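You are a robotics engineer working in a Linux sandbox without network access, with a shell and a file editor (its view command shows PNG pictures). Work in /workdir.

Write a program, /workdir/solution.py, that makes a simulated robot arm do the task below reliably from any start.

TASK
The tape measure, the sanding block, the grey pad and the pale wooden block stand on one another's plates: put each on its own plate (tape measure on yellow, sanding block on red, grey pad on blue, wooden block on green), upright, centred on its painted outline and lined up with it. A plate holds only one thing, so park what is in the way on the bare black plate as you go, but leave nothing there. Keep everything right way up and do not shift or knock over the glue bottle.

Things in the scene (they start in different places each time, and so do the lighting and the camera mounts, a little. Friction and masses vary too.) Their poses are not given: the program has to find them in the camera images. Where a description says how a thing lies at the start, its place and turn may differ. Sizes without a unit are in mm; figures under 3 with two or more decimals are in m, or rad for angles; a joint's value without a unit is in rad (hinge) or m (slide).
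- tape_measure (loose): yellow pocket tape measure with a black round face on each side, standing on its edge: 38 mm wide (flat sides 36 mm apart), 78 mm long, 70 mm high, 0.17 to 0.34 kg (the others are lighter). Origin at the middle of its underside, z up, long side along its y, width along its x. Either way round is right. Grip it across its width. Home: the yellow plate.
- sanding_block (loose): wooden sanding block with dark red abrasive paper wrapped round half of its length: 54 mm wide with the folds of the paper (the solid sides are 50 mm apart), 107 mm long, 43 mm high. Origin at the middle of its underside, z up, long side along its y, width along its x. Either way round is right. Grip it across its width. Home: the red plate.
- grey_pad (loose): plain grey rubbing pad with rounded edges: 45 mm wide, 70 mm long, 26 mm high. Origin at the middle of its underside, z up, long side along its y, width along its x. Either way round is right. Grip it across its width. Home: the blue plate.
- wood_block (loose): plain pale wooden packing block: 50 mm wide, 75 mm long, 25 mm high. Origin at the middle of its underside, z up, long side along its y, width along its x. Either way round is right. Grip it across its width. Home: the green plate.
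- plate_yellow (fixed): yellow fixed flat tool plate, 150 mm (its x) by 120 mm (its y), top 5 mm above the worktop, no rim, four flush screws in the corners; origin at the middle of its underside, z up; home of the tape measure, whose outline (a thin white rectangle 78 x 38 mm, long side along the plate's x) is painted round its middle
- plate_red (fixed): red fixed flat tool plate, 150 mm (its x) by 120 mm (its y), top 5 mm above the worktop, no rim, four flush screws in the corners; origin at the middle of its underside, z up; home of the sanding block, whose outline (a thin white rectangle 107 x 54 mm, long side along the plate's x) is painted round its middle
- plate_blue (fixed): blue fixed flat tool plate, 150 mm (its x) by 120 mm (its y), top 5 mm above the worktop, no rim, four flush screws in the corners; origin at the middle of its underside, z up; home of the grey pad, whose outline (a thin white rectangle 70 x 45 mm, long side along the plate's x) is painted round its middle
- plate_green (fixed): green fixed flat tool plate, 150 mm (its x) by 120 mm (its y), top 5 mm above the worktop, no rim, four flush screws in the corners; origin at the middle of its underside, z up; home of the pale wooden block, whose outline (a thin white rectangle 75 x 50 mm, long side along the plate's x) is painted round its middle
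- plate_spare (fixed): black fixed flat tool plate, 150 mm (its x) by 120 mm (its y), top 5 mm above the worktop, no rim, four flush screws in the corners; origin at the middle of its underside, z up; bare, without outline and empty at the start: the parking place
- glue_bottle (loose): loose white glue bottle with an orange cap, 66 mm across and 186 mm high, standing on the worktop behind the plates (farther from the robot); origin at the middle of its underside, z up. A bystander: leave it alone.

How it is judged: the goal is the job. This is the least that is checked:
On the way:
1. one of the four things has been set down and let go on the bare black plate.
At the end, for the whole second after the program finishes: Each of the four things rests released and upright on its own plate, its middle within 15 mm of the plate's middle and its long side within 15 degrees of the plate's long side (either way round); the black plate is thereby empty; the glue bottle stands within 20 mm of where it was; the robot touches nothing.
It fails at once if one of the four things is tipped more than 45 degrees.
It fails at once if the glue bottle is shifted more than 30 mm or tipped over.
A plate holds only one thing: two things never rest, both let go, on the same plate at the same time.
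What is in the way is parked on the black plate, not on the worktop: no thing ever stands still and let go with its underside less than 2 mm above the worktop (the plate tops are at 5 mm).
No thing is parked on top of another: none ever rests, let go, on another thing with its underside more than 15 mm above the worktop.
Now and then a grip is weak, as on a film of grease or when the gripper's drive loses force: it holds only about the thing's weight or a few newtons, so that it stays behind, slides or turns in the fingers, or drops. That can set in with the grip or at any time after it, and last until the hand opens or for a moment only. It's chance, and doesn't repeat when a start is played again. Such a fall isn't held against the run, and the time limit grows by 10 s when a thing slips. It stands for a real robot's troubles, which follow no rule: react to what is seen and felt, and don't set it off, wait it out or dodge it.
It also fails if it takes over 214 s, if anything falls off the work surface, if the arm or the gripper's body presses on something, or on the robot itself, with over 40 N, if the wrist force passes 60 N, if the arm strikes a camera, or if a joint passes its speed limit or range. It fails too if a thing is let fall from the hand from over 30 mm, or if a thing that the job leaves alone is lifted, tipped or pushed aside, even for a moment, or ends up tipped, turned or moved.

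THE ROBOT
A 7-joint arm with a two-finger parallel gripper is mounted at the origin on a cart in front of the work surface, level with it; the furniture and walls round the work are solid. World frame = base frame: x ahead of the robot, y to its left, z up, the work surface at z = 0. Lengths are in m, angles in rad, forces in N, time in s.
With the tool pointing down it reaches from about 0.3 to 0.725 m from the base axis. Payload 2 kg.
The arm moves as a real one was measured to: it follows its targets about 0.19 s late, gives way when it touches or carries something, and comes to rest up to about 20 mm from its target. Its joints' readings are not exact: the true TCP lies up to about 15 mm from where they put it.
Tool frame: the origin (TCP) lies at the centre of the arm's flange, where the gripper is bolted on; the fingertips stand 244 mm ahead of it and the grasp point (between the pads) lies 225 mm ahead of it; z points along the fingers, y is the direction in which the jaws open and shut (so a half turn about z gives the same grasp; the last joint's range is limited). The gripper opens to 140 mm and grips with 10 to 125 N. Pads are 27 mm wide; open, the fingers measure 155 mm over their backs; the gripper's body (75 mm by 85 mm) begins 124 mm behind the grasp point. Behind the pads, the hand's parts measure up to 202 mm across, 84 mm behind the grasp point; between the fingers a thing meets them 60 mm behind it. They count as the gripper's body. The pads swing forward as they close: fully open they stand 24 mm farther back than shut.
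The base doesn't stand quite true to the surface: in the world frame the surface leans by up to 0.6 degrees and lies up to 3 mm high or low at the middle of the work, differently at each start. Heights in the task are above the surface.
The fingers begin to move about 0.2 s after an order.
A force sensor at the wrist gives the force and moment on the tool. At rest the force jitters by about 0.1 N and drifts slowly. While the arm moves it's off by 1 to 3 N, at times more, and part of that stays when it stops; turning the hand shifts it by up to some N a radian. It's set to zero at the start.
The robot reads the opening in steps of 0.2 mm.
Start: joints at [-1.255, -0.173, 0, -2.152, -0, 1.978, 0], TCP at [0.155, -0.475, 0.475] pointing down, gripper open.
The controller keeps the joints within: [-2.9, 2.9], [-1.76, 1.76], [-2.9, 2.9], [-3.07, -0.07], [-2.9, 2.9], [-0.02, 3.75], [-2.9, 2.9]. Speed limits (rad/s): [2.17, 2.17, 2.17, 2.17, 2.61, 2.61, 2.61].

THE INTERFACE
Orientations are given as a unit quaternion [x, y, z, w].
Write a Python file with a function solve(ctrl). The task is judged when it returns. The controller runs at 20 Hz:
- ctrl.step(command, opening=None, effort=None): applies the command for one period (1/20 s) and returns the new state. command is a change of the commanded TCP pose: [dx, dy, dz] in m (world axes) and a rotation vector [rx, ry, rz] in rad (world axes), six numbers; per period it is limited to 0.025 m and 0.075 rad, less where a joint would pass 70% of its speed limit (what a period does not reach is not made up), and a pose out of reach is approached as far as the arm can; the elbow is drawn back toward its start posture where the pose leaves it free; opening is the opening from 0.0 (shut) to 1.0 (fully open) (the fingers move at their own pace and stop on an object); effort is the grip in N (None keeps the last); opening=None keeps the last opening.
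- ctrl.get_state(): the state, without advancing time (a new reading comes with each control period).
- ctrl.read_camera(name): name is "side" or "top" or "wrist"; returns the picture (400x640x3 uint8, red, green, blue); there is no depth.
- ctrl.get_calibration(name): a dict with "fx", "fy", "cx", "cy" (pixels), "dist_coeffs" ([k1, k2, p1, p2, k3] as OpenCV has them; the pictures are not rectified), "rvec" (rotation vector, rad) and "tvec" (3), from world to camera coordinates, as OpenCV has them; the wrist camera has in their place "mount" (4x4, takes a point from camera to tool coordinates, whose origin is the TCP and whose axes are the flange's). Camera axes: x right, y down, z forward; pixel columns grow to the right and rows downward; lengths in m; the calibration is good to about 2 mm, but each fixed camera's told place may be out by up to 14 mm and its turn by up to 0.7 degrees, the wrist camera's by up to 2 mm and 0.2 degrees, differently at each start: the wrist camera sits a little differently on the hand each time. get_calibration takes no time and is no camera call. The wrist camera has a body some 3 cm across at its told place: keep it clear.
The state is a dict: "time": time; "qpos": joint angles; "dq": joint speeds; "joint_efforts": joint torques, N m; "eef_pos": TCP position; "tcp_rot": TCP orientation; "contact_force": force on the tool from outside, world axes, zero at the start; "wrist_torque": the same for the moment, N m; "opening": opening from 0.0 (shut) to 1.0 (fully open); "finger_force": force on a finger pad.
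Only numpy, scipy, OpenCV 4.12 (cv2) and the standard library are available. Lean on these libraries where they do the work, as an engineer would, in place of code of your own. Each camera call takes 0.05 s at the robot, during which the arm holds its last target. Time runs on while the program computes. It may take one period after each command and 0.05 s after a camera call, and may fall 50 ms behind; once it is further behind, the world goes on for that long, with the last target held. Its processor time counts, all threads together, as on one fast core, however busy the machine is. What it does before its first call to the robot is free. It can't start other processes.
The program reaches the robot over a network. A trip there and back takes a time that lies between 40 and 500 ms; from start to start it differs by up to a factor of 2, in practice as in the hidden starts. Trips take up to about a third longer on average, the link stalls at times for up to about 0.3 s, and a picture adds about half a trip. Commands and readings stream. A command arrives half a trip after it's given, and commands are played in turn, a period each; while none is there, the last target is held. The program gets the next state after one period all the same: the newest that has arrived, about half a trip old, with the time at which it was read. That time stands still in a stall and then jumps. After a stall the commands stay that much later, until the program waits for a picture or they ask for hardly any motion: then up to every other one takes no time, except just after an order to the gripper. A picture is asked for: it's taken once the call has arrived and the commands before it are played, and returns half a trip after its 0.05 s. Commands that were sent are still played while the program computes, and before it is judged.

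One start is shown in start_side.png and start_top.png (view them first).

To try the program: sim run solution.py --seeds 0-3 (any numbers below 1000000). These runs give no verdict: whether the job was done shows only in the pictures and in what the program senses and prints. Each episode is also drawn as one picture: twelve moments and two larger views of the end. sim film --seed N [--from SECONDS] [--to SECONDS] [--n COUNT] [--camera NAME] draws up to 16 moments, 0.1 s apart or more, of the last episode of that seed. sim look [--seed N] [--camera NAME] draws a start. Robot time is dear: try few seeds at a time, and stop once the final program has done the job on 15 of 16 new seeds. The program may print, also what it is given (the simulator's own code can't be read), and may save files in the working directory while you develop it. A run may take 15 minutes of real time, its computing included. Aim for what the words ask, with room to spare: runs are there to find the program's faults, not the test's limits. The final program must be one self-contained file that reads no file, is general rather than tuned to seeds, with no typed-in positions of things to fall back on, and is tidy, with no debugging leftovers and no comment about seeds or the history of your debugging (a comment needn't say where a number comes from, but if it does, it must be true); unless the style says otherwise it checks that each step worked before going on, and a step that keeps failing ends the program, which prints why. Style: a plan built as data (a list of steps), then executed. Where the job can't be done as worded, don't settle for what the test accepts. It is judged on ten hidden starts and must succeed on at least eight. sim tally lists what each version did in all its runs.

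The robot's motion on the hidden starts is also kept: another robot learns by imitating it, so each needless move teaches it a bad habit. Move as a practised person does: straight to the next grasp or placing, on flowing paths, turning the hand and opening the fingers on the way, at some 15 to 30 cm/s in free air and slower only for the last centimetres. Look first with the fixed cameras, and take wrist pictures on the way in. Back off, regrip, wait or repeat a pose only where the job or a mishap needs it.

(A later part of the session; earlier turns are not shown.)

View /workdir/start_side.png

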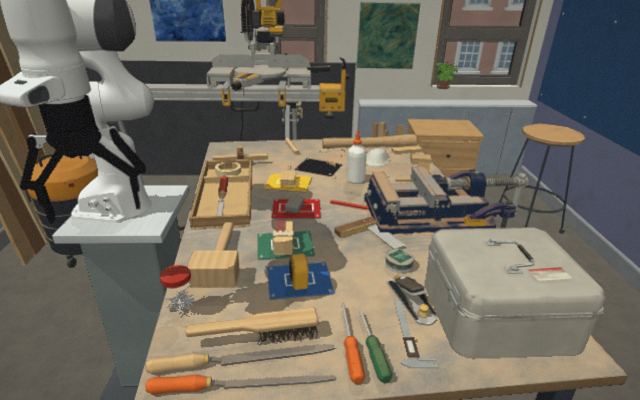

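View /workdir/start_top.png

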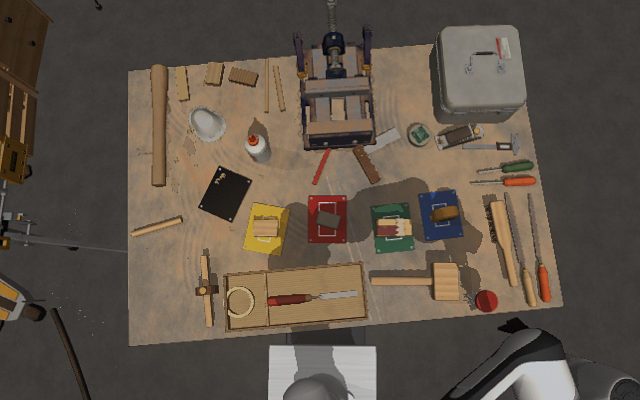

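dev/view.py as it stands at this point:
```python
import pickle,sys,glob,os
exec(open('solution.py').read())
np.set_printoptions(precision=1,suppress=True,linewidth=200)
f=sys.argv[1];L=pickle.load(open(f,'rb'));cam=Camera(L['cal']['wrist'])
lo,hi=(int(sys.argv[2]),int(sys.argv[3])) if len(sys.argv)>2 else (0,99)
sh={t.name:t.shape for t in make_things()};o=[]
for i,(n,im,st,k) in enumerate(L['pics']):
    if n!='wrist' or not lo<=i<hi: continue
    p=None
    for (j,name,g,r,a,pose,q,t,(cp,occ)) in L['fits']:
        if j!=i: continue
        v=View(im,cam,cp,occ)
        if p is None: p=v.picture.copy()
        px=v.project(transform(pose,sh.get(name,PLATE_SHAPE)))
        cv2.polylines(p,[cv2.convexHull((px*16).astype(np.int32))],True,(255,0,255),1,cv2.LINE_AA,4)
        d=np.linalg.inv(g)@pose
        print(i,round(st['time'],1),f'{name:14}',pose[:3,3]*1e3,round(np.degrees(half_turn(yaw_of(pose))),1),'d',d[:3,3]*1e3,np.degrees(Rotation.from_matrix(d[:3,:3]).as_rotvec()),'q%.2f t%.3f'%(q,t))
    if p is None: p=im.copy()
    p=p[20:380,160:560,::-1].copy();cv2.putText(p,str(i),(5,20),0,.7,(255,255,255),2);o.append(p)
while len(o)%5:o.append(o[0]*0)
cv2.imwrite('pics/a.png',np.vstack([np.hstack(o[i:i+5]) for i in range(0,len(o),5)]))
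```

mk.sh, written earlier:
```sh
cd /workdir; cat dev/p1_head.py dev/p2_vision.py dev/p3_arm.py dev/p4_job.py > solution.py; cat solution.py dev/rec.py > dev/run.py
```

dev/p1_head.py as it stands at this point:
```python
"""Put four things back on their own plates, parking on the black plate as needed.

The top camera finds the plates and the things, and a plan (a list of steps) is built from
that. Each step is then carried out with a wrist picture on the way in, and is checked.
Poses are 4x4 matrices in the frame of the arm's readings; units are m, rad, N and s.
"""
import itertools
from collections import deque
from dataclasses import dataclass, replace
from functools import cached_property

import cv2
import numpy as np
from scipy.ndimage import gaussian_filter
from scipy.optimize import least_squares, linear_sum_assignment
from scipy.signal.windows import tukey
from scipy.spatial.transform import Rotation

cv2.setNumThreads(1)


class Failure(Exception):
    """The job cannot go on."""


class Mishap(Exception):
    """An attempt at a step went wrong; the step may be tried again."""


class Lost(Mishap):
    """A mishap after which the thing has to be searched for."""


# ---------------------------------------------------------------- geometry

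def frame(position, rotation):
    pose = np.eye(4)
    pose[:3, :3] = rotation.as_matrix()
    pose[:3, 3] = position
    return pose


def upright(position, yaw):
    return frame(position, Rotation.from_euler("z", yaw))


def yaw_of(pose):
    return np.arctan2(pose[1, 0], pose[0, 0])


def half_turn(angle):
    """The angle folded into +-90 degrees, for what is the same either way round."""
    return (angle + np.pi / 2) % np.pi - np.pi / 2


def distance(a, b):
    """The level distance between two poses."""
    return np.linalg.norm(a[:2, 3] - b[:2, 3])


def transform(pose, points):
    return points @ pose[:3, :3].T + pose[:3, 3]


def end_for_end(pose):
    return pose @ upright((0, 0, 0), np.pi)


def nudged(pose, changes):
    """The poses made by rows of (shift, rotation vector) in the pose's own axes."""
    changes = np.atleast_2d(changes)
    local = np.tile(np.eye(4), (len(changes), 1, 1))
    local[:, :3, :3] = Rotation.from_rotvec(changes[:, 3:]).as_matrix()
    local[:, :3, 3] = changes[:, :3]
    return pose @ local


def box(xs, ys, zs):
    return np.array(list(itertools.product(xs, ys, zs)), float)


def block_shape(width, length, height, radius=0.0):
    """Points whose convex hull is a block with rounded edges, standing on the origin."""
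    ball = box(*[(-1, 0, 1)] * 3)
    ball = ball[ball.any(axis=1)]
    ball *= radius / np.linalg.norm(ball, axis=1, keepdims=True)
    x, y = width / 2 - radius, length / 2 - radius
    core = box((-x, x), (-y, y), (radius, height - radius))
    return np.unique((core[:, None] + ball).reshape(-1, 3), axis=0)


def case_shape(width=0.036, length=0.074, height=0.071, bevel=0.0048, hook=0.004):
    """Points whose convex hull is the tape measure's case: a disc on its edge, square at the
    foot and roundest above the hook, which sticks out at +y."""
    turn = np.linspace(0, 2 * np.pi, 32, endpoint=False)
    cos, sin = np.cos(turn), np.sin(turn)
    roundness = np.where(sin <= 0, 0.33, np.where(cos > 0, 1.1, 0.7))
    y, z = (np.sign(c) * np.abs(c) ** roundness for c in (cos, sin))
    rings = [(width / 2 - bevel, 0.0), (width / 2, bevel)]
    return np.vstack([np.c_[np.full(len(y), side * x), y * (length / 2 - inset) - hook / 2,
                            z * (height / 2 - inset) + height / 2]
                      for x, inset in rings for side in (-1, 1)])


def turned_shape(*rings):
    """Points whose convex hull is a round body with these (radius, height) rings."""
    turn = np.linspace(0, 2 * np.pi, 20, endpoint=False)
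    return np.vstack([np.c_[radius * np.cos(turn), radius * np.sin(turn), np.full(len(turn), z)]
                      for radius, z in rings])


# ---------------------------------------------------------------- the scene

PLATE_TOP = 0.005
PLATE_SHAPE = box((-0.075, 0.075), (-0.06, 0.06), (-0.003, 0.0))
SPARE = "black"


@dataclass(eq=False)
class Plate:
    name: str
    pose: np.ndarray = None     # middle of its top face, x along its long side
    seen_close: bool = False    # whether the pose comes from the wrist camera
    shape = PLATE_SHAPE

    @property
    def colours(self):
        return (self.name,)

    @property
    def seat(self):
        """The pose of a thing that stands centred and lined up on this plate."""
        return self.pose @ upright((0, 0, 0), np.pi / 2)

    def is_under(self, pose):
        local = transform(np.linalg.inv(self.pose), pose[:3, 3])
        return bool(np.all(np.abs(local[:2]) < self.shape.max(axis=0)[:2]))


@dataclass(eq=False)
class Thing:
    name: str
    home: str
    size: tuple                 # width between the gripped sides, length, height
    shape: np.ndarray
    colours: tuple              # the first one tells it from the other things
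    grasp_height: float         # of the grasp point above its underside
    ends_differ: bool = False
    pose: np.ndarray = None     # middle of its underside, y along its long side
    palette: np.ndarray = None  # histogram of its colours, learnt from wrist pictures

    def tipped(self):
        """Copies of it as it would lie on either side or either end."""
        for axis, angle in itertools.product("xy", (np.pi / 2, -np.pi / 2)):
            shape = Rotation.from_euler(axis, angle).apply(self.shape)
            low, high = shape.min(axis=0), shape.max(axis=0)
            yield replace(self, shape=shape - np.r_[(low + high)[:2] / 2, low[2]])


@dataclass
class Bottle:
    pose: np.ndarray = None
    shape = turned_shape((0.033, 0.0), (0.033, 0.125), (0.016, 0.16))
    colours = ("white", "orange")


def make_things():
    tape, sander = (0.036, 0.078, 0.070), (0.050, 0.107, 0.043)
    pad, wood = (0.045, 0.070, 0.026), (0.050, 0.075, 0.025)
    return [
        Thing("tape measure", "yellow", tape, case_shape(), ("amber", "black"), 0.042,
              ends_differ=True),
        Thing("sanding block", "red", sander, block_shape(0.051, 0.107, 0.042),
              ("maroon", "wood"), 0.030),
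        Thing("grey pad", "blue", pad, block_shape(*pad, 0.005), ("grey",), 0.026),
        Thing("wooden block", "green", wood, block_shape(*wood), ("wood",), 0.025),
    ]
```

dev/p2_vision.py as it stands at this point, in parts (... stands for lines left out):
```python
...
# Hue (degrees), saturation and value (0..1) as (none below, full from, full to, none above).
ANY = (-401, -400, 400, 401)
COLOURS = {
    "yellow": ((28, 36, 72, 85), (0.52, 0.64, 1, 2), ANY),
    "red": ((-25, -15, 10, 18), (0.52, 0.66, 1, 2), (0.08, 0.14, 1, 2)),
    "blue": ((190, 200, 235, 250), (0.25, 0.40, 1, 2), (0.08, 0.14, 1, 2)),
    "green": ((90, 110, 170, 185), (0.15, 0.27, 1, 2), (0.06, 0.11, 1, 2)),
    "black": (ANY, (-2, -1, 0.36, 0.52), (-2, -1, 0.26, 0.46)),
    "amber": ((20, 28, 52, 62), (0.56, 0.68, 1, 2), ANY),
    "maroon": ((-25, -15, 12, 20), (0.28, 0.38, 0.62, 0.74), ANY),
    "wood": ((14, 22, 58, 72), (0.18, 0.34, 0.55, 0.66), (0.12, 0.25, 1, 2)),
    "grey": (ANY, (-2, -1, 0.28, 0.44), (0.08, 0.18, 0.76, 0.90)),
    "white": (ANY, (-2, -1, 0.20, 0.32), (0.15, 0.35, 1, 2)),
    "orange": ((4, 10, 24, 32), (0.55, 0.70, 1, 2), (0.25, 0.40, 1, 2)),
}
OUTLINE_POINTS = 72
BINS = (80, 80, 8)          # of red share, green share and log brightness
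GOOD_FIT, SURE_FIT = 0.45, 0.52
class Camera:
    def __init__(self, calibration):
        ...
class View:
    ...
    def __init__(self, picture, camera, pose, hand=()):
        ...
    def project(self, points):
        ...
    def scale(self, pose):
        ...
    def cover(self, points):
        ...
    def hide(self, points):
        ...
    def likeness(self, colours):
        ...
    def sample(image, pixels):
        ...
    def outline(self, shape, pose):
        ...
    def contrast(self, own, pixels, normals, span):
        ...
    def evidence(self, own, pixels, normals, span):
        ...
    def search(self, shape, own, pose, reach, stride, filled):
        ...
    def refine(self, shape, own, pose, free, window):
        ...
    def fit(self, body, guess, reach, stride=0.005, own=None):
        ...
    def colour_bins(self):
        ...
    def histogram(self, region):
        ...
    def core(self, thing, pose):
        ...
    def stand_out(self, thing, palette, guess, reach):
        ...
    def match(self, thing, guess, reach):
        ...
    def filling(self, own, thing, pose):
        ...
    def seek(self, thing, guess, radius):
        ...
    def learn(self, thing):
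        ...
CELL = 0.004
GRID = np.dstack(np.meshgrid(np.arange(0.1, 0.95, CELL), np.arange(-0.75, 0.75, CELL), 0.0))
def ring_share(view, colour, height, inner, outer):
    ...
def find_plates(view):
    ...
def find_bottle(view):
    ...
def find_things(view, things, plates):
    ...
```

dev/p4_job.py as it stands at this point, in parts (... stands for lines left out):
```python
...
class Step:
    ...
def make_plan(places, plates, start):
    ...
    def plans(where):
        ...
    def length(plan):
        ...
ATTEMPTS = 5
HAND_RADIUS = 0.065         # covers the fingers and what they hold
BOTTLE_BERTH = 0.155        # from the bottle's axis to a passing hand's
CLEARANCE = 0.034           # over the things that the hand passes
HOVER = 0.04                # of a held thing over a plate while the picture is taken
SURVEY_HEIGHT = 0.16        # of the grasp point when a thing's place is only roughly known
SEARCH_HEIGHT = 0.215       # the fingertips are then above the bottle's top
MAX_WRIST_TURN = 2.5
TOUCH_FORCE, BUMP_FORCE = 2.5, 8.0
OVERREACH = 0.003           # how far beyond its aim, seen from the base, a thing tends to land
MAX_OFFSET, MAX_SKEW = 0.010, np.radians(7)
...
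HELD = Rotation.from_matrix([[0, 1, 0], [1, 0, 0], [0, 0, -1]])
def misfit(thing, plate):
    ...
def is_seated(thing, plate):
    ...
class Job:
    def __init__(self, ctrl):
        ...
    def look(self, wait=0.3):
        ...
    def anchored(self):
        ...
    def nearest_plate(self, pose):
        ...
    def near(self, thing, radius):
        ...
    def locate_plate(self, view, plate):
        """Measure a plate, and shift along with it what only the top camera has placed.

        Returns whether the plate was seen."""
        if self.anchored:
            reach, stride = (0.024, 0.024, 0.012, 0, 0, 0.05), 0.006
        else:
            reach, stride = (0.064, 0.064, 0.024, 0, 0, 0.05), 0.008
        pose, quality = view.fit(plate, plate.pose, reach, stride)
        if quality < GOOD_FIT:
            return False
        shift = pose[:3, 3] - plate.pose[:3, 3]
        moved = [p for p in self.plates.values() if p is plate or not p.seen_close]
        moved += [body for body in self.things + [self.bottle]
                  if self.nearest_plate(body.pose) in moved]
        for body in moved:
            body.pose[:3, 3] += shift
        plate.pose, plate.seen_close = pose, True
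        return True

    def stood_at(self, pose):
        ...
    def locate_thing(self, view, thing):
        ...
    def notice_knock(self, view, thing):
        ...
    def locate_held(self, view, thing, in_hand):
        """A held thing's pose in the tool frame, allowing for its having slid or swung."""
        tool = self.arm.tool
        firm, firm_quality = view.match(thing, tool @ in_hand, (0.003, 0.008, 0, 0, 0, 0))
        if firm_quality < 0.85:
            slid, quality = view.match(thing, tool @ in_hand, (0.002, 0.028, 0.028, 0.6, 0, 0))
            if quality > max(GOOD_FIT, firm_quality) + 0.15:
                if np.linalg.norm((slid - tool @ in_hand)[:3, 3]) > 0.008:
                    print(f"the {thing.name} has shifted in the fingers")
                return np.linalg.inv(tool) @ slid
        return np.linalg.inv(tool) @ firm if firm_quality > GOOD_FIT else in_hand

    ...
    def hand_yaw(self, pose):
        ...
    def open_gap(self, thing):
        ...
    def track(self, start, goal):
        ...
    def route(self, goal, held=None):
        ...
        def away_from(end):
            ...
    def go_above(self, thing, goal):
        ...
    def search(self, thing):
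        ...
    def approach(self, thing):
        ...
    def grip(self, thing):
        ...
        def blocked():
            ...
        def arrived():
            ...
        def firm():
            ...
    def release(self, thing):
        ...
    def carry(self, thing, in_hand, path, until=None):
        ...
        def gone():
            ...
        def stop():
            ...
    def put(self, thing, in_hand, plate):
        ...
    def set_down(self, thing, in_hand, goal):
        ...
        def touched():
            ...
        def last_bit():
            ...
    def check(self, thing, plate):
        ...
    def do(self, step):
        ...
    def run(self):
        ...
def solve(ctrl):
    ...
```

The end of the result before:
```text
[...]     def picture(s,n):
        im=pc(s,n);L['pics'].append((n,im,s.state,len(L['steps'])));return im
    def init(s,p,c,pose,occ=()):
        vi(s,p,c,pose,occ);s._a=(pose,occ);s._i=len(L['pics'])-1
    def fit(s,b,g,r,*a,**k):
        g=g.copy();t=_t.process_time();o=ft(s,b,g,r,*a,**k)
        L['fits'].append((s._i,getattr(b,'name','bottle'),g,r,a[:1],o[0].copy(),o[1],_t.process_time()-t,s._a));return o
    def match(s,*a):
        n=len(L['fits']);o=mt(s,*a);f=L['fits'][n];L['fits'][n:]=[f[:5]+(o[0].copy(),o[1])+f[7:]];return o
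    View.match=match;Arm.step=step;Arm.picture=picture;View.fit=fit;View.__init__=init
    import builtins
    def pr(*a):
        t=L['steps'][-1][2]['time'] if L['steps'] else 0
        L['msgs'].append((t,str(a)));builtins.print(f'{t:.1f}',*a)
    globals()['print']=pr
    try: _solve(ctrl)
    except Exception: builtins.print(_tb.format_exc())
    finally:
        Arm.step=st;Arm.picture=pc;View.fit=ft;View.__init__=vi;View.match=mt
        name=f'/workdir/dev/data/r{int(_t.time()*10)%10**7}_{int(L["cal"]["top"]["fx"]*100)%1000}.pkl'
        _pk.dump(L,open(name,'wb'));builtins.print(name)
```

```bash
cd /workdir && mv dev/data/r*.pkl dev/old/; sim run dev/run.py --seeds 108; python dev/view.py dev/data/r*.pkl
```

```text
seed 108: ran (62.68 s, 2.45 s of it while the program computed)
  peaks (forces smoothed over 0.04 s; joint_speed as a share of its limit): {'wrist_N': 8.8, 'joint_speed': 0.64}
  printed:
    11.5 the tape measure stands on the black plate, 2.6 mm and 2.9 degrees off
    21.8 the grey pad stands on the blue plate, 5.4 mm and 0.6 degrees off
    31.4 the sanding block was not seen standing on the red plate
    41.9 the sanding block stands on the red plate, 2.9 mm and 0.5 degrees off
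    50.7 the wooden block stands on the green plate, 0.7 mm and 0.7 degrees off
    59.9 the tape measure stands on the yellow plate, 1.3 mm and 0.5 degrees off
    61.2 done: all four things are on their own plates
    /workdir/dev/data/r2217914_9.pkl
seed 108 drawn, picture: /workdir/pics/film_29_108.png
1 run
1 3.2 blue           [ 576.1 -419.5   12.9] 0.1 d [-0.4 -9.2  7.9] [ 0.   0.  -1.7] q1.00 t0.076
1 3.2 tape measure   [ 571.7 -415.    12.9] 3.8 d [-0.8 -0.4  0. ] [ 0.   0.  -1.6] q0.99 t0.008
2 9.3 tape measure   [531.3 317.5  48.9] -86.0 d [-0.7  5.9 -0. ] [-0.  0.  0.] q1.00 t0.008
2 9.3 black          [565.6 332.6  13.2] 4.1 d [16.7 12.4  0.2] [ 0.   0.  -1.1] q0.47 t0.024
3 11.9 black          [563.  334.9  14.5] 3.4 d [-2.5  2.4  1.4] [ 0.   0.  -0.7] q0.98 t0.020
3 11.9 tape measure   [563.1 332.3  14.5] -83.7 d [ 0.3 -4.4  0. ] [0.  0.  2.6] q1.00 t0.008
4 15.4 red            [ 529.  -172.5    9.8] 10.6 d [-5.9 -1.3 -4.7] [ 0.   0.  -0.9] q0.96 t0.024
4 15.4 grey pad       [ 525.3 -174.2    9.8] -8.9 d [-1.1  0.6  0. ] [ 0.   0.  -1.2] q0.99 t0.008
5 19.4 grey pad       [ 577.6 -416.8   49.9] -88.5 d [ 0.  -0.7  0. ] [ 0. -0. -0.] q0.79 t0.008
5 19.4 grey pad       [ 575.7 -417.2   56.1] -88.5 d [ 0.4 -2.6  6.2] [ 5. -0.  0.] q0.97 t0.076
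5 19.4 blue           [ 581.4 -408.9   12.7] 0.3 d [ 5.4 10.6 -0.2] [0.  0.  0.2] q1.00 t0.020
6 22.1 blue           [ 579.  -410.9   11.3] 0.6 d [-2.4 -2.1 -1.4] [0.  0.  0.3] q1.00 t0.020
6 22.1 grey pad       [ 582.4 -406.7   11.3] 90.0 d [-2.   5.2  0. ] [ 0.   0.  -0.3] q0.85 t0.008
7 25.0 green          [558.6  -5.6   8.4] -9.9 d [  0.6 -12.3   0.1] [ 0.   0.  -0.9] q0.87 t0.023
7 25.0 sanding block  [558.9  -1.1   8.4] -11.8 d [-3.2  0.8  0. ] [ 0.   0.  -0.4] q0.60 t0.012
8 28.9 sanding block  [ 539.3 -175.1   43.1] -77.1 d [-0.3  4.4  0. ] [-0. -0. -0.] q0.78 t0.004
8 28.9 sanding block  [ 539.1 -176.5   49.8] -77.1 d [1.1 3.9 6.7] [ 0.5  0.  -0. ] q0.92 t0.087
8 28.9 red            [ 528.8 -175.6   10.1] 10.1 d [-0.7 -3.   0.2] [ 0.   0.  -0.5] q1.00 t0.023
9 31.7 red            [ 528.7 -175.3    9.7] 10.5 d [-0.   0.3 -0.4] [0.  0.  0.4] q0.85 t0.020
9 31.7 sanding block  [ 530.8 -173.4    9.7] -79.8 d [0.5 4.1 0. ] [0.  0.  0.1] q0.45 t0.008
10 33.8 sanding block  [ 525.5 -179.1    9.7] -80.5 d [ 5.1 -2.1  0. ] [ 0.   0.  -0.7] q0.68 t0.678
10 33.8 sanding block  [ 525.6 -180.1    9.7] -81.4 d [ 1.1 -0.   0. ] [ 0.   0.  -0.8] q0.81 t0.008
10 33.8 sanding block  [ 525.5 -178.8    9.7] -81.2 d [ 4.8 -2.1  0. ] [ 0.   0.  -1.4] q0.76 t0.670
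10 33.8 sanding block  [ 525.6 -180.1    9.7] -81.4 d [ 1.4 -0.   0. ] [ 0.   0.  -0.2] q0.81 t0.008
10 33.8 sanding block  [ 545.  -176.5    9.7] -81.5 d [-0.7 19.7  0. ] [ 0.   0.  -0.1] q0.49 t0.016
10 33.8 sanding block  [ 545.  -176.5    9.7] -81.5 d [-0.7 19.7  0. ] [ 0.   0.  -0.1] q0.49 t0.016
10 33.8 sanding block  [ 526.8 -185.1    9.7] -80.5 d [5.1 0.4 0. ] [0.  0.  0.9] q0.58 t0.012
10 33.8 sanding block  [ 526.8 -185.1    9.7] -80.5 d [5.1 0.4 0. ] [0.  0.  0.9] q0.58 t0.012
11 36.6 red            [ 529.3 -177.7   10.6] 10.3 d [ 0.2 -2.4  0.9] [ 0.   0.  -0.2] q0.95 t0.020
11 36.6 sanding block  [ 528.5 -176.5   10.6] -80.3 d [-5.6  3.1  0. ] [0.  0.  1.1] q0.60 t0.008
12 39.6 sanding block  [ 532.8 -179.9   46.6] -79.6 d [-0.4  0.7 -0. ] [-0.  0.  0.] q0.71 t0.004
12 39.6 sanding block  [ 533.5 -181.3   50.5] -79.6 d [1.1 1.2 3.9] [ 3.3 -0.   0. ] q0.82 t0.088
12 39.6 red            [ 527.5 -176.1    8.8] 10.2 d [-1.5  1.9 -1.7] [ 0.   0.  -0.1] q1.00 t0.024
13 42.2 red            [ 528.8 -175.6    9.8] 10.4 d [1.4 0.3 1. ] [0.  0.  0.2] q0.85 t0.023
13 42.2 sanding block  [ 526.2 -176.8    9.8] -79.1 d [0.6 0.1 0. ] [0.  0.  0.4] q0.72 t0.008
14 45.0 yellow         [521.2 163.4  13.3] -5.4 d [2.2 3.8 5. ] [ 0.  0. -1.] q1.00 t0.024
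14 45.0 wooden block   [524.  161.   13.3] 15.5 d [-1.9 -0.7  0. ] [ 0.   0.  -1.5] q1.00 t0.008
15 48.7 wooden block   [555.6  -7.2  49.7] 78.3 d [-0.4  3.8 -0. ] [-0. -0.  0.] q1.00 t0.008
15 48.7 green          [558.6  -4.   10.9] -9.8 d [-0.3  1.5  2.5] [0.  0.  0.1] q1.00 t0.024
16 51.0 green          [558.7  -3.5  11.9] -10.0 d [0.1 0.5 1.1] [ 0.   0.  -0.2] q1.00 t0.028
16 51.0 wooden block   [558.7  -4.2  11.9] 80.7 d [ 0.  -1.9  0. ] [0.  0.  0.7] q1.00 t0.012
17 53.7 black          [565.2 330.9  15.2] 3.1 d [ 2.  -4.1  0.7] [ 0.   0.  -0.3] q0.76 t0.020
17 53.7 tape measure   [565.  328.4  15.2] -83.8 d [0.1 0.2 0. ] [ 0.   0.  -0.1] q1.00 t0.008
18 57.9 tape measure   [510.6 156.6  49.9] 82.6 d [-0.4  1.8  0. ] [-0. -0. -0.] q0.87 t0.008
18 57.9 yellow         [521.6 167.9  12.5] -5.2 d [ 0.   4.5 -0.8] [0.  0.  0.2] q1.00 t0.024
19 60.2 yellow         [520.7 168.2  13.5] -5.4 d [-0.9  0.1  1. ] [ 0.   0.  -0.2] q0.96 t0.028
19 60.2 tape measure   [519.5 167.9  13.5] 84.1 d [ 0.3 -0.1  0. ] [ 0.   0.  -0.6] q0.97 t0.012
```

View /workdir/pics/a.png

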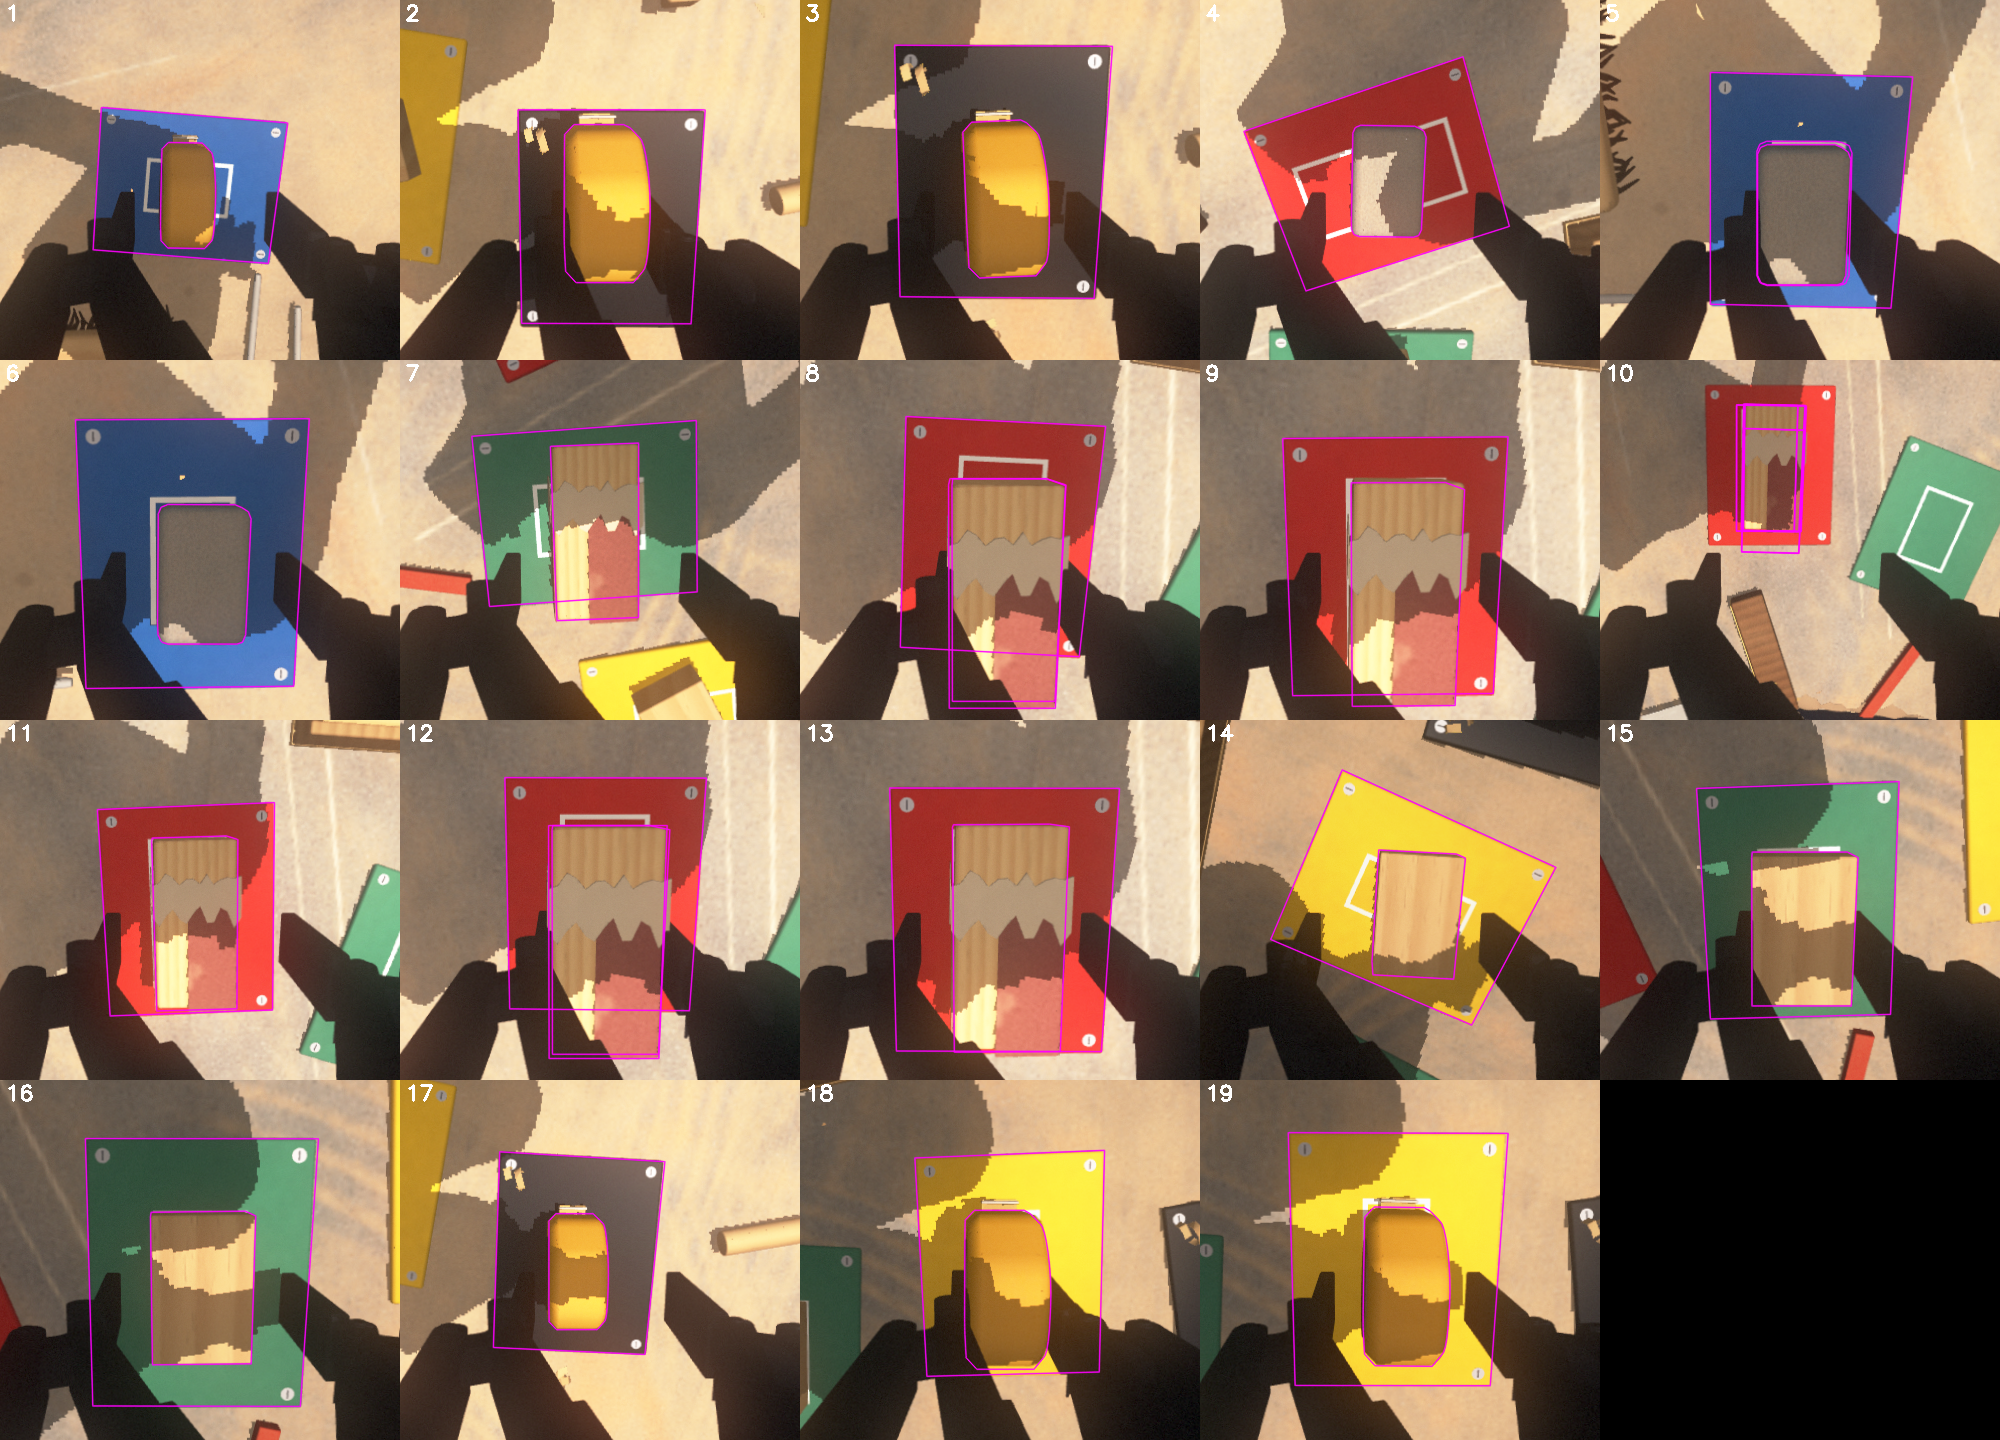

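```bash
cd /workdir && cat dev/bench.py; ls dev/old; cat > dev/why.py <<'E'
import pickle,sys,glob
exec(open('solution.py').read())
L=pickle.load(open(sys.argv[1],'rb'));cam=Camera(L['cal']['wrist'])
T={t.name:t for t in make_things()};o=[]
for (j,name,g,r,a,pose,q,t,(cp,occ)) in L['fits']:
    if (j,name) not in [(2,'black'),(17,'black'),(7,'sanding block'),(9,'sanding block'),(11,'sanding block'),(13,'sanding block')]: continue
    v=View(L['pics'][j][1],cam,cp,occ)
    if name in T:
        th=T[name];own=v.stand_out(th,v.histogram(v.core(th,g)),g,r);shape=th.shape
        print(j,'fill',v.filling(own,th,pose))
    else: own=v.likeness((name,));shape=PLATE_SHAPE
    points,normals=v.outline(shape,pose);px=v.project(transform(pose,points));w=max(2,.0035*v.scale(pose))
    off=np.arange(-w,w+.1,.25);tr=px+off[:,None,None]*normals;ev=v.evidence(own,tr,normals,1.5)
    pk=(ev*v.contrast(own,tr,normals,1.)).argmax(0);wt=ev[pk,np.arange(72)];ins=v.sample(v.visible,tr).min(0)>.5
    p=cv2.resize(v.picture,None,fx=2,fy=2);m=cv2.resize(cv2.cvtColor((own*255).astype(np.uint8),cv2.COLOR_GRAY2RGB),None,fx=2,fy=2)
    for k in range(72):
        c=(128,128,128) if not ins[k] else (0,0,255) if wt[k]<.12 else (255,0,255) if abs(off[pk[k]])>max(2,.002*v.scale(pose)) else (0,255,0)
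        for im in(p,m):cv2.circle(im,tuple((px[k]*2).astype(int).tolist()),3,c,-1)
    o.append(np.vstack([p[140:780,480:980],m[140:780,480:980]])[:,:,::-1])
    if name=='black':
        for xy in [(450,150),(450,200),(440,300),(400,140),(300,150),(250,100),(200,200)]: print(j,xy,[int(c[xy[1],xy[0]]) for c in v.hsv])
cv2.imwrite('pics/b.png',cv2.resize(np.hstack(o),None,fx=.7,fy=.7))
E
python dev/why.py dev/data/r*.pkl
```

View /workdir/pics/b.png

```text
import pickle,sys,glob,time
exec(open('dev/p1_head.py').read()+open('dev/p2_vision.py').read())
np.set_printoptions(precision=1,suppress=True,linewidth=200)
rng=np.random.default_rng(0);o=[];bad=0;N=0;wb=0
for f in sys.argv[1:]:
    L=pickle.load(open(f,'rb'));cam=Camera(L['cal']['wrist']);T={t.name:t for t in make_things()}
    for (j,n,g,r,a,pose,q,t,(cp,occ)) in L['fits']:
        if j==0 or n not in T or r[2] or r[0]<.01: continue
        if ('6515' in f and j>15) or ('6458' in f and j>9): continue
        th=T[n];v=View(L['pics'][j][1],cam,cp,occ)
        import copy
        t0=time.process_time();old=copy.copy(th);p,q=v.match(th,pose,(.016,.016,0,0,0,.12));t0=time.process_time()-t0
        p,q=v.match(copy.copy(old),p,(.016,.016,0,0,0,.12))
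        E=[];Wd=[]
        for k in range(6):
            p2,q2=v.match(copy.copy(old),nudged(p,rng.uniform(-1,1,6)*[.009,.009,0,0,0,.08])[0],(.016,.016,0,0,0,.12));E.append(np.linalg.norm((p2-p)[:3,3])*1e3)
        t1=time.process_time()
        for k in range(2):
            p2,q2=v.seek(old,nudged(p,rng.uniform(-1,1,6)*[.05,.05,0,0,0,1.5])[0],.08);Wd+=[np.linalg.norm((p2-p)[:3,3])*1e3,q2*100]
        th.pose=p;v.learn(th);v2=copy.copy(v);v2.visible=v.visible.copy();v2.hide(transform(p,th.shape))
        Fq=[round(float(v2.seek(u,p,.08)[1]),2) for u in T.values() if u is not th and u.palette is not None]
        print(len(o),f[-10:],j,f'{n:14} q{q:.2f} t{t0:.3f} moved',round(np.linalg.norm((p-pose)[:3,3])*1e3,1),'max',round(max(E),1),'wide',np.array(Wd),'absent',Fq,'<<<' if max(E)>2.5 or max(Wd[::2])>4 else '')
        im=v.picture.copy();P=v.project(transform(p,th.shape));cv2.polylines(im,[cv2.convexHull((P*16).astype(np.int32))],True,(255,0,255),1,cv2.LINE_AA,4)
        im=im[110:400,260:450,::-1].copy();cv2.putText(im,str(len(o)),(5,20),0,.7,(255,255,255),2);o.append(im)
while len(o)%10:o.append(o[0]*0)
cv2.imwrite('pics/a.png',np.vstack([np.hstack(o[i:i+10]) for i in range(0,len(o),10)]))
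r2195305_9.pkl
r2196448_9.pkl
r2196458_9.pkl
r2196515_9.pkl
r2200516_9.pkl
r2200578_9.pkl
r2200589_9.pkl
r2200731_9.pkl
r2208988_9.pkl
r2209353_9.pkl
r2209564_9.pkl
r2210394_9.pkl
r2210662_9.pkl
r2213859_9.pkl
r2213989_9.pkl
2 (450, 150) [11, 25, 201]
2 (450, 200) [10, 68, 113]
2 (440, 300) [10, 122, 46]
2 (400, 140) [8, 77, 129]
2 (300, 150) [15, 125, 183]
2 (250, 100) [14, 98, 146]
2 (200, 200) [20, 198, 183]
7 fill 1.4262536
9 fill 1.4872792
11 fill 1.4557915
13 fill 1.5116073
17 (450, 150) [19, 73, 245]
17 (450, 200) [19, 70, 245]
17 (440, 300) [19, 76, 246]
17 (400, 140) [7, 55, 115]
17 (300, 150) [8, 54, 89]
17 (250, 100) [15, 94, 185]
17 (200, 200) [15, 97, 144]
```

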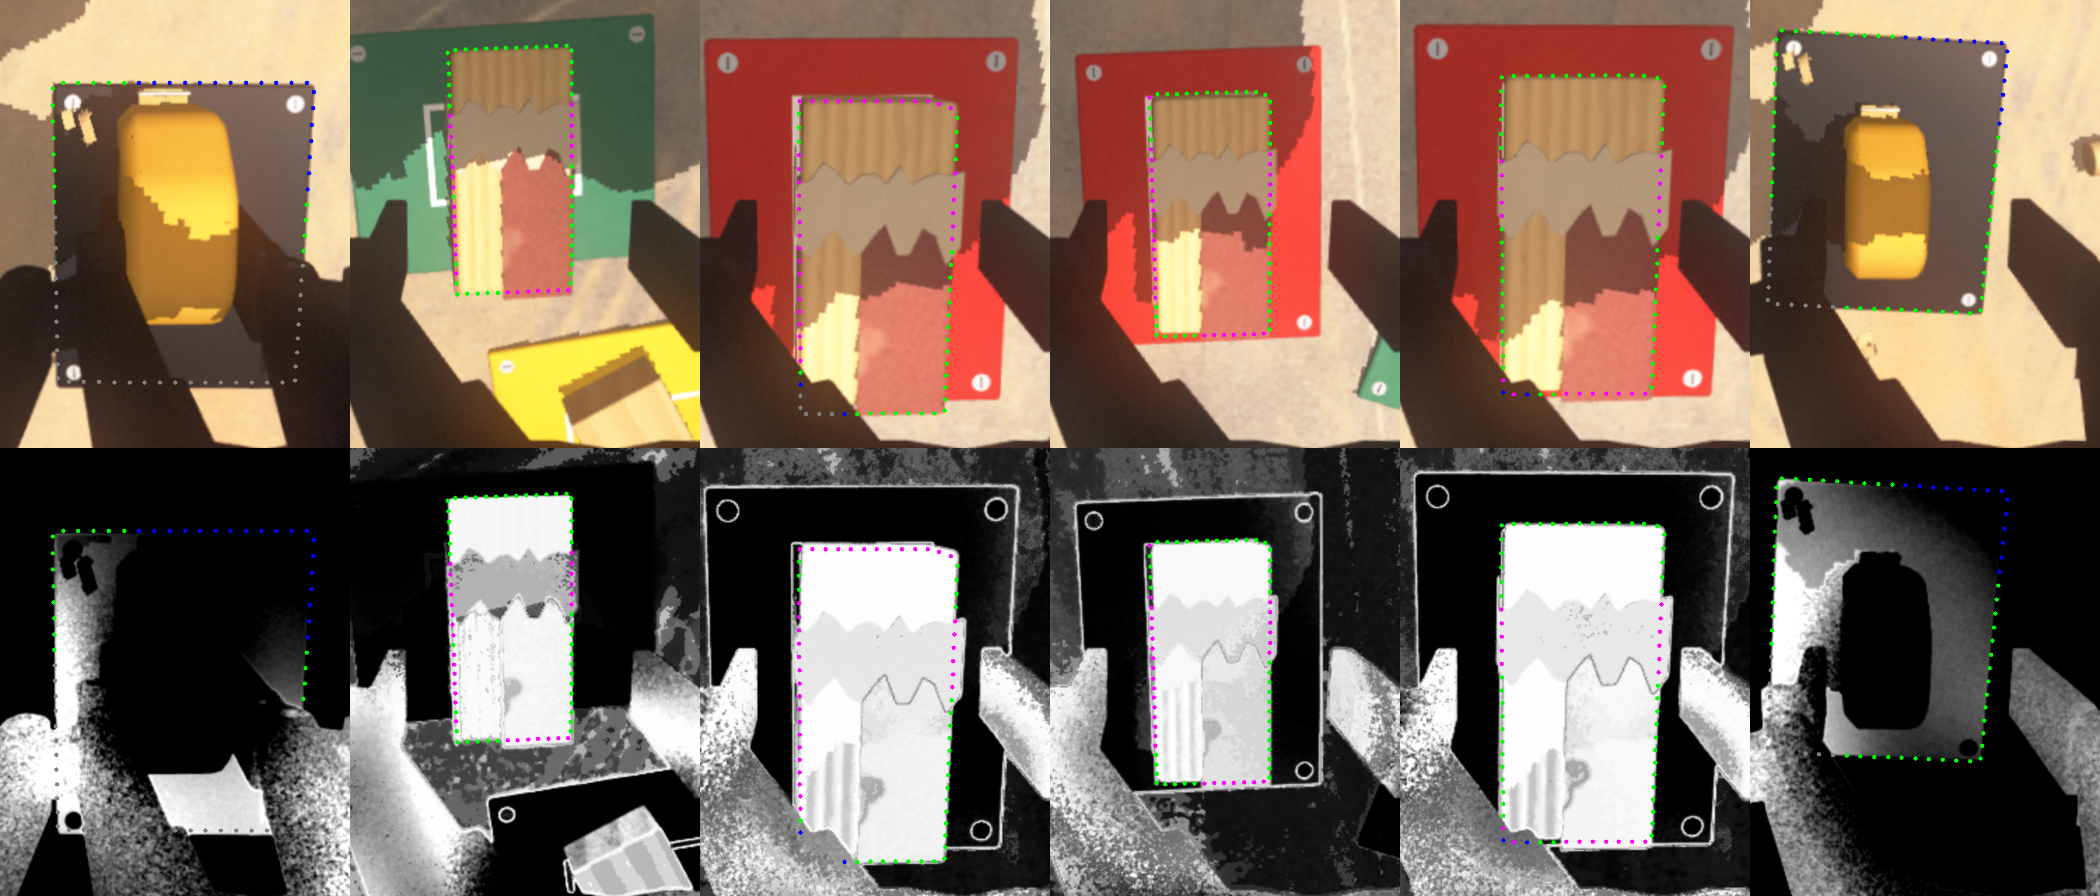

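```bash
cd /workdir && cat dev/t_top.py | head -30; cat > dev/qual.py <<'E'
import pickle,sys,glob
exec(open('solution.py').read())
np.set_printoptions(precision=2,suppress=True,linewidth=220)
fs=[f for f in sorted(glob.glob('dev/old/*.pkl')+glob.glob('dev/data/r*.pkl')) if '2196' not in f and '2195' not in f]
S=[];B=[]
for f in fs:
    L=pickle.load(open(f,'rb'));cam=Camera(L['cal']['wrist'])
    for (j,n,g,r,a,pose,q,t,(cp,occ)) in L['fits']:
        if j==0: continue
        if n=='sanding block' and r[0]==.016 and r[2]==0: S.append((View(L['pics'][j][1],cam,cp,occ),g,pose,q))
        if n=='black':
            v=View(L['pics'][j][1],cam,cp,occ)
            for x in L['fits']:
                if x[0]==j and x[3][0]==.003: v.hide(transform(x[5],{t.name:t for t in make_things()}[x[1]].shape))
            B.append((v,g,pose,q))
print(len(S),len(B))
for dims in [(.051,.107,.042),(.052,.107,.043),(.053,.107,.043),(.053,.108,.043),(.054,.107,.043),(.054,.108,.043)]:
    th=make_things()[1];th.shape=block_shape(*dims)
    R=[v.match(th,g,(.016,.016,0,0,0,.12)) for v,g,p,q in S]
    print(dims,np.sort([r[1] for r in R])[:12],np.mean([r[1] for r in R]).round(2),'moved',np.sort([distance(r[0],s[2])*1e3 for r,s in zip(R,S)])[-4:])
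rng=np.random.default_rng(0);G=[nudged(b[2],rng.uniform(-1,1,6)*[.028,.028,.008,0,0,.03])[0] for b in B]
for band in [(.26,.46),(.26,.56),(.26,.62),(.3,.7)]:
    COLOURS['black']=(ANY,(-2,-1,.36,.52),(-2,-1,*band))
    R=[b[0].fit(Plate('black'),g,(.036,.036,.012,0,0,.05),.006) for b,g in zip(B,G)]
    print(band,np.sort([r[1] for r in R])[:10],'moved',np.sort([np.linalg.norm((r[0]-s[2])[:3,3])*1e3 for r,s in zip(R,B)])[-6:])
E
python dev/qual.py
```

```text
import pickle,time,sys
src=open('dev/p1_head.py').read()+open('dev/p2_vision.py').read()
exec(src)
cal,pics,log=pickle.load(open('dev/data/probe0.pkl','rb'))
cam=Camera(cal['top'])
def draw(v,im,b,pose,k=1,col=(255,0,255)):
    p=(v.project(transform(pose,b.shape))+.5)*k-.5
    cv2.polylines(im,[cv2.convexHull((p*16).astype(np.int32))],True,col,1,cv2.LINE_AA,4)
out=[]
of=View.fit
def fit(s,*a,**k):
    r=of(s,*a,**k);qs.append(round(float(r[1]),2));return r
View.fit=fit
ol=linear_sum_assignment
def linear_sum_assignment(m,maximize):
    v=sorted(sum(m[i,p[i]] for i in range(4)) for p in itertools.permutations(range(4)));qs.append(('margin',round(float(v[-1]-v[-2]),2)));return ol(m,maximize=True)
a,b=int(sys.argv[1]),int(sys.argv[2])
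for s in range(a,b):
    im=cv2.imread(f'dev/top/{s}.png')[...,::-1].copy();qs=[]
    t=time.process_time();v=View(im,cam,cam.pose);th=make_things()
    o=cv2.resize(v.picture,None,fx=2,fy=2,interpolation=cv2.INTER_CUBIC)
    try:
        pl=find_plates(v);w=find_things(v,th,pl)
        print(s,round(time.process_time()-t,2),qs,[w[x].name for x in th])
        for x in list(pl.values())+th: draw(v,o,x,x.pose,2)
    except Failure as e: print(s,e,qs)
    out.append(o[280:540,330:970,::-1])
while len(out)%3: out.append(out[0]*0)
cv2.imwrite('pics/a.png',np.vstack([np.hstack(out[i:i+3]) for i in range(0,len(out),3)]))
37 57
(0.051, 0.107, 0.042) [0.45 0.54 0.59 0.6  0.6  0.62 0.67 0.67 0.69 0.72 0.73 0.74] 0.8 moved [0.42 0.45 0.82 2.73]
(0.052, 0.107, 0.043) [0.68 0.69 0.75 0.75 0.76 0.77 0.78 0.78 0.79 0.79 0.79 0.81] 0.85 moved [1.   1.03 1.09 2.74]
(0.053, 0.107, 0.043) [0.7  0.7  0.72 0.74 0.77 0.78 0.79 0.81 0.81 0.81 0.82 0.82] 0.85 moved [1.16 1.22 1.89 3.  ]
(0.053, 0.108, 0.043) [0.65 0.74 0.75 0.75 0.76 0.76 0.78 0.78 0.79 0.79 0.79 0.8 ] 0.83 moved [1.61 1.77 1.88 2.51]
(0.054, 0.107, 0.043) [0.49 0.6  0.6  0.64 0.67 0.67 0.67 0.68 0.69 0.7  0.71 0.72] 0.77 moved [1.58 1.97 2.07 2.98]
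(0.054, 0.108, 0.043) [0.51 0.56 0.57 0.58 0.6  0.6  0.63 0.64 0.64 0.64 0.68 0.68] 0.75 moved [1.96 2.45 2.46 2.54]
(0.26, 0.46) [0.5  0.76 0.81 0.85 0.87 0.87 0.87 0.88 0.88 0.89] moved [0.17 0.17 0.2  0.21 0.21 0.32]
(0.26, 0.56) [0.81 0.87 0.87 0.87 0.87 0.88 0.88 0.89 0.91 0.94] moved [0.43 0.44 0.44 0.53 0.69 0.97]
(0.26, 0.62) [0.81 0.87 0.87 0.87 0.87 0.88 0.88 0.89 0.91 0.97] moved [0.6  0.61 0.62 0.74 0.89 1.26]
(0.3, 0.7) [0.81 0.87 0.87 0.87 0.87 0.88 0.88 0.89 0.91 0.96] moved [1.05 1.15 1.17 1.3  1.36 1.37]
```

```bash
cd /workdir && python dev/t_top.py 0 72 > /tmp/top_before.txt; python - <<'E'
def sub(p,a,b):
    s=open(p).read();assert s.count(a)==1,a;open(p,'w').write(s.replace(a,b))
sub('dev/p1_head.py','block_shape(0.051, 0.107, 0.042)','block_shape(0.0525, 0.107, 0.043)')
sub('dev/p2_vision.py','(-2, -1, 0.26, 0.46))','(-2, -1, 0.26, 0.58))')
p='dev/p4_job.py'
sub(p,'''        if self.anchored:
            reach, stride = (0.024, 0.024, 0.012, 0, 0, 0.05), 0.006
        else:
''','''        if self.anchored:
            doubt = 0.018 if plate.seen_close else 0.036
            reach, stride = (doubt, doubt, 0.012, 0, 0, 0.05), 0.006
        else:
''')
sub(p,'''            if quality > max(GOOD_FIT, firm_quality) + 0.15:
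                if np.linalg.norm((slid - tool @ in_hand)[:3, 3]) > 0.008:
                    print(f"the {thing.name} has shifted in the fingers")
                return np.linalg.inv(tool) @ slid
''','''            change = np.linalg.inv(tool @ in_hand) @ slid
            sideways, down, swing = abs(change[1, 3]), -change[2, 3], abs(change[2, 1])
            shifted = max(sideways, down) > 0.007 or swing > 0.15
            if shifted and quality > max(GOOD_FIT, firm_quality) + 0.15:
                print(f"the {thing.name} has shifted in the fingers")
                return np.linalg.inv(tool) @ slid
''')
E
sh dev/mk.sh; python dev/t_top.py 0 72 > /tmp/top_after.txt; python - <<'E'
import re
for n in('before','after'):
    L=open(f'/tmp/top_{n}.txt').read().splitlines()
    import numpy as np
    Q=[];A=[]
    for l in L:
        m=re.match(r'\d+ [\d.]+ (\[.*\]) (\[.*\])$',l)
        if not m: print('FAIL',l);continue
        q=eval(m[1]);Q.append([x if not isinstance(x,tuple) else x[1] for x in q]);A.append(m[2])
    print(n,len(Q),np.min(Q,0),np.mean(Q,0).round(2),hash(tuple(A)))
E
```

```text
[ WARN:0@0.484] global loadsave.cpp:275 findDecoder imread_('dev/top/0.png'): can't open/read file: check file path/integrity
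Traceback (most recent call last):
  File "/workdir/dev/t_top.py", line 19, in <module>
    im=cv2.imread(f'dev/top/{s}.png')[...,::-1].copy();qs=[]
       ~~~~~~~~~~~~~~~~~~~~~~~~~~~~~~^^^^^^^^^^
TypeError: 'NoneType' object is not subscriptable
[ WARN:0@0.453] global loadsave.cpp:275 findDecoder imread_('dev/top/0.png'): can't open/read file: check file path/integrity
Traceback (most recent call last):
  File "/workdir/dev/t_top.py", line 19, in <module>
    im=cv2.imread(f'dev/top/{s}.png')[...,::-1].copy();qs=[]
       ~~~~~~~~~~~~~~~~~~~~~~~~~~~~~~^^^^^^^^^^
TypeError: 'NoneType' object is not subscriptable
Traceback (most recent call last):
  File "<stdin>", line 10, in <module>
ValueError: zero-size array to reduction operation minimum which has no identity
```

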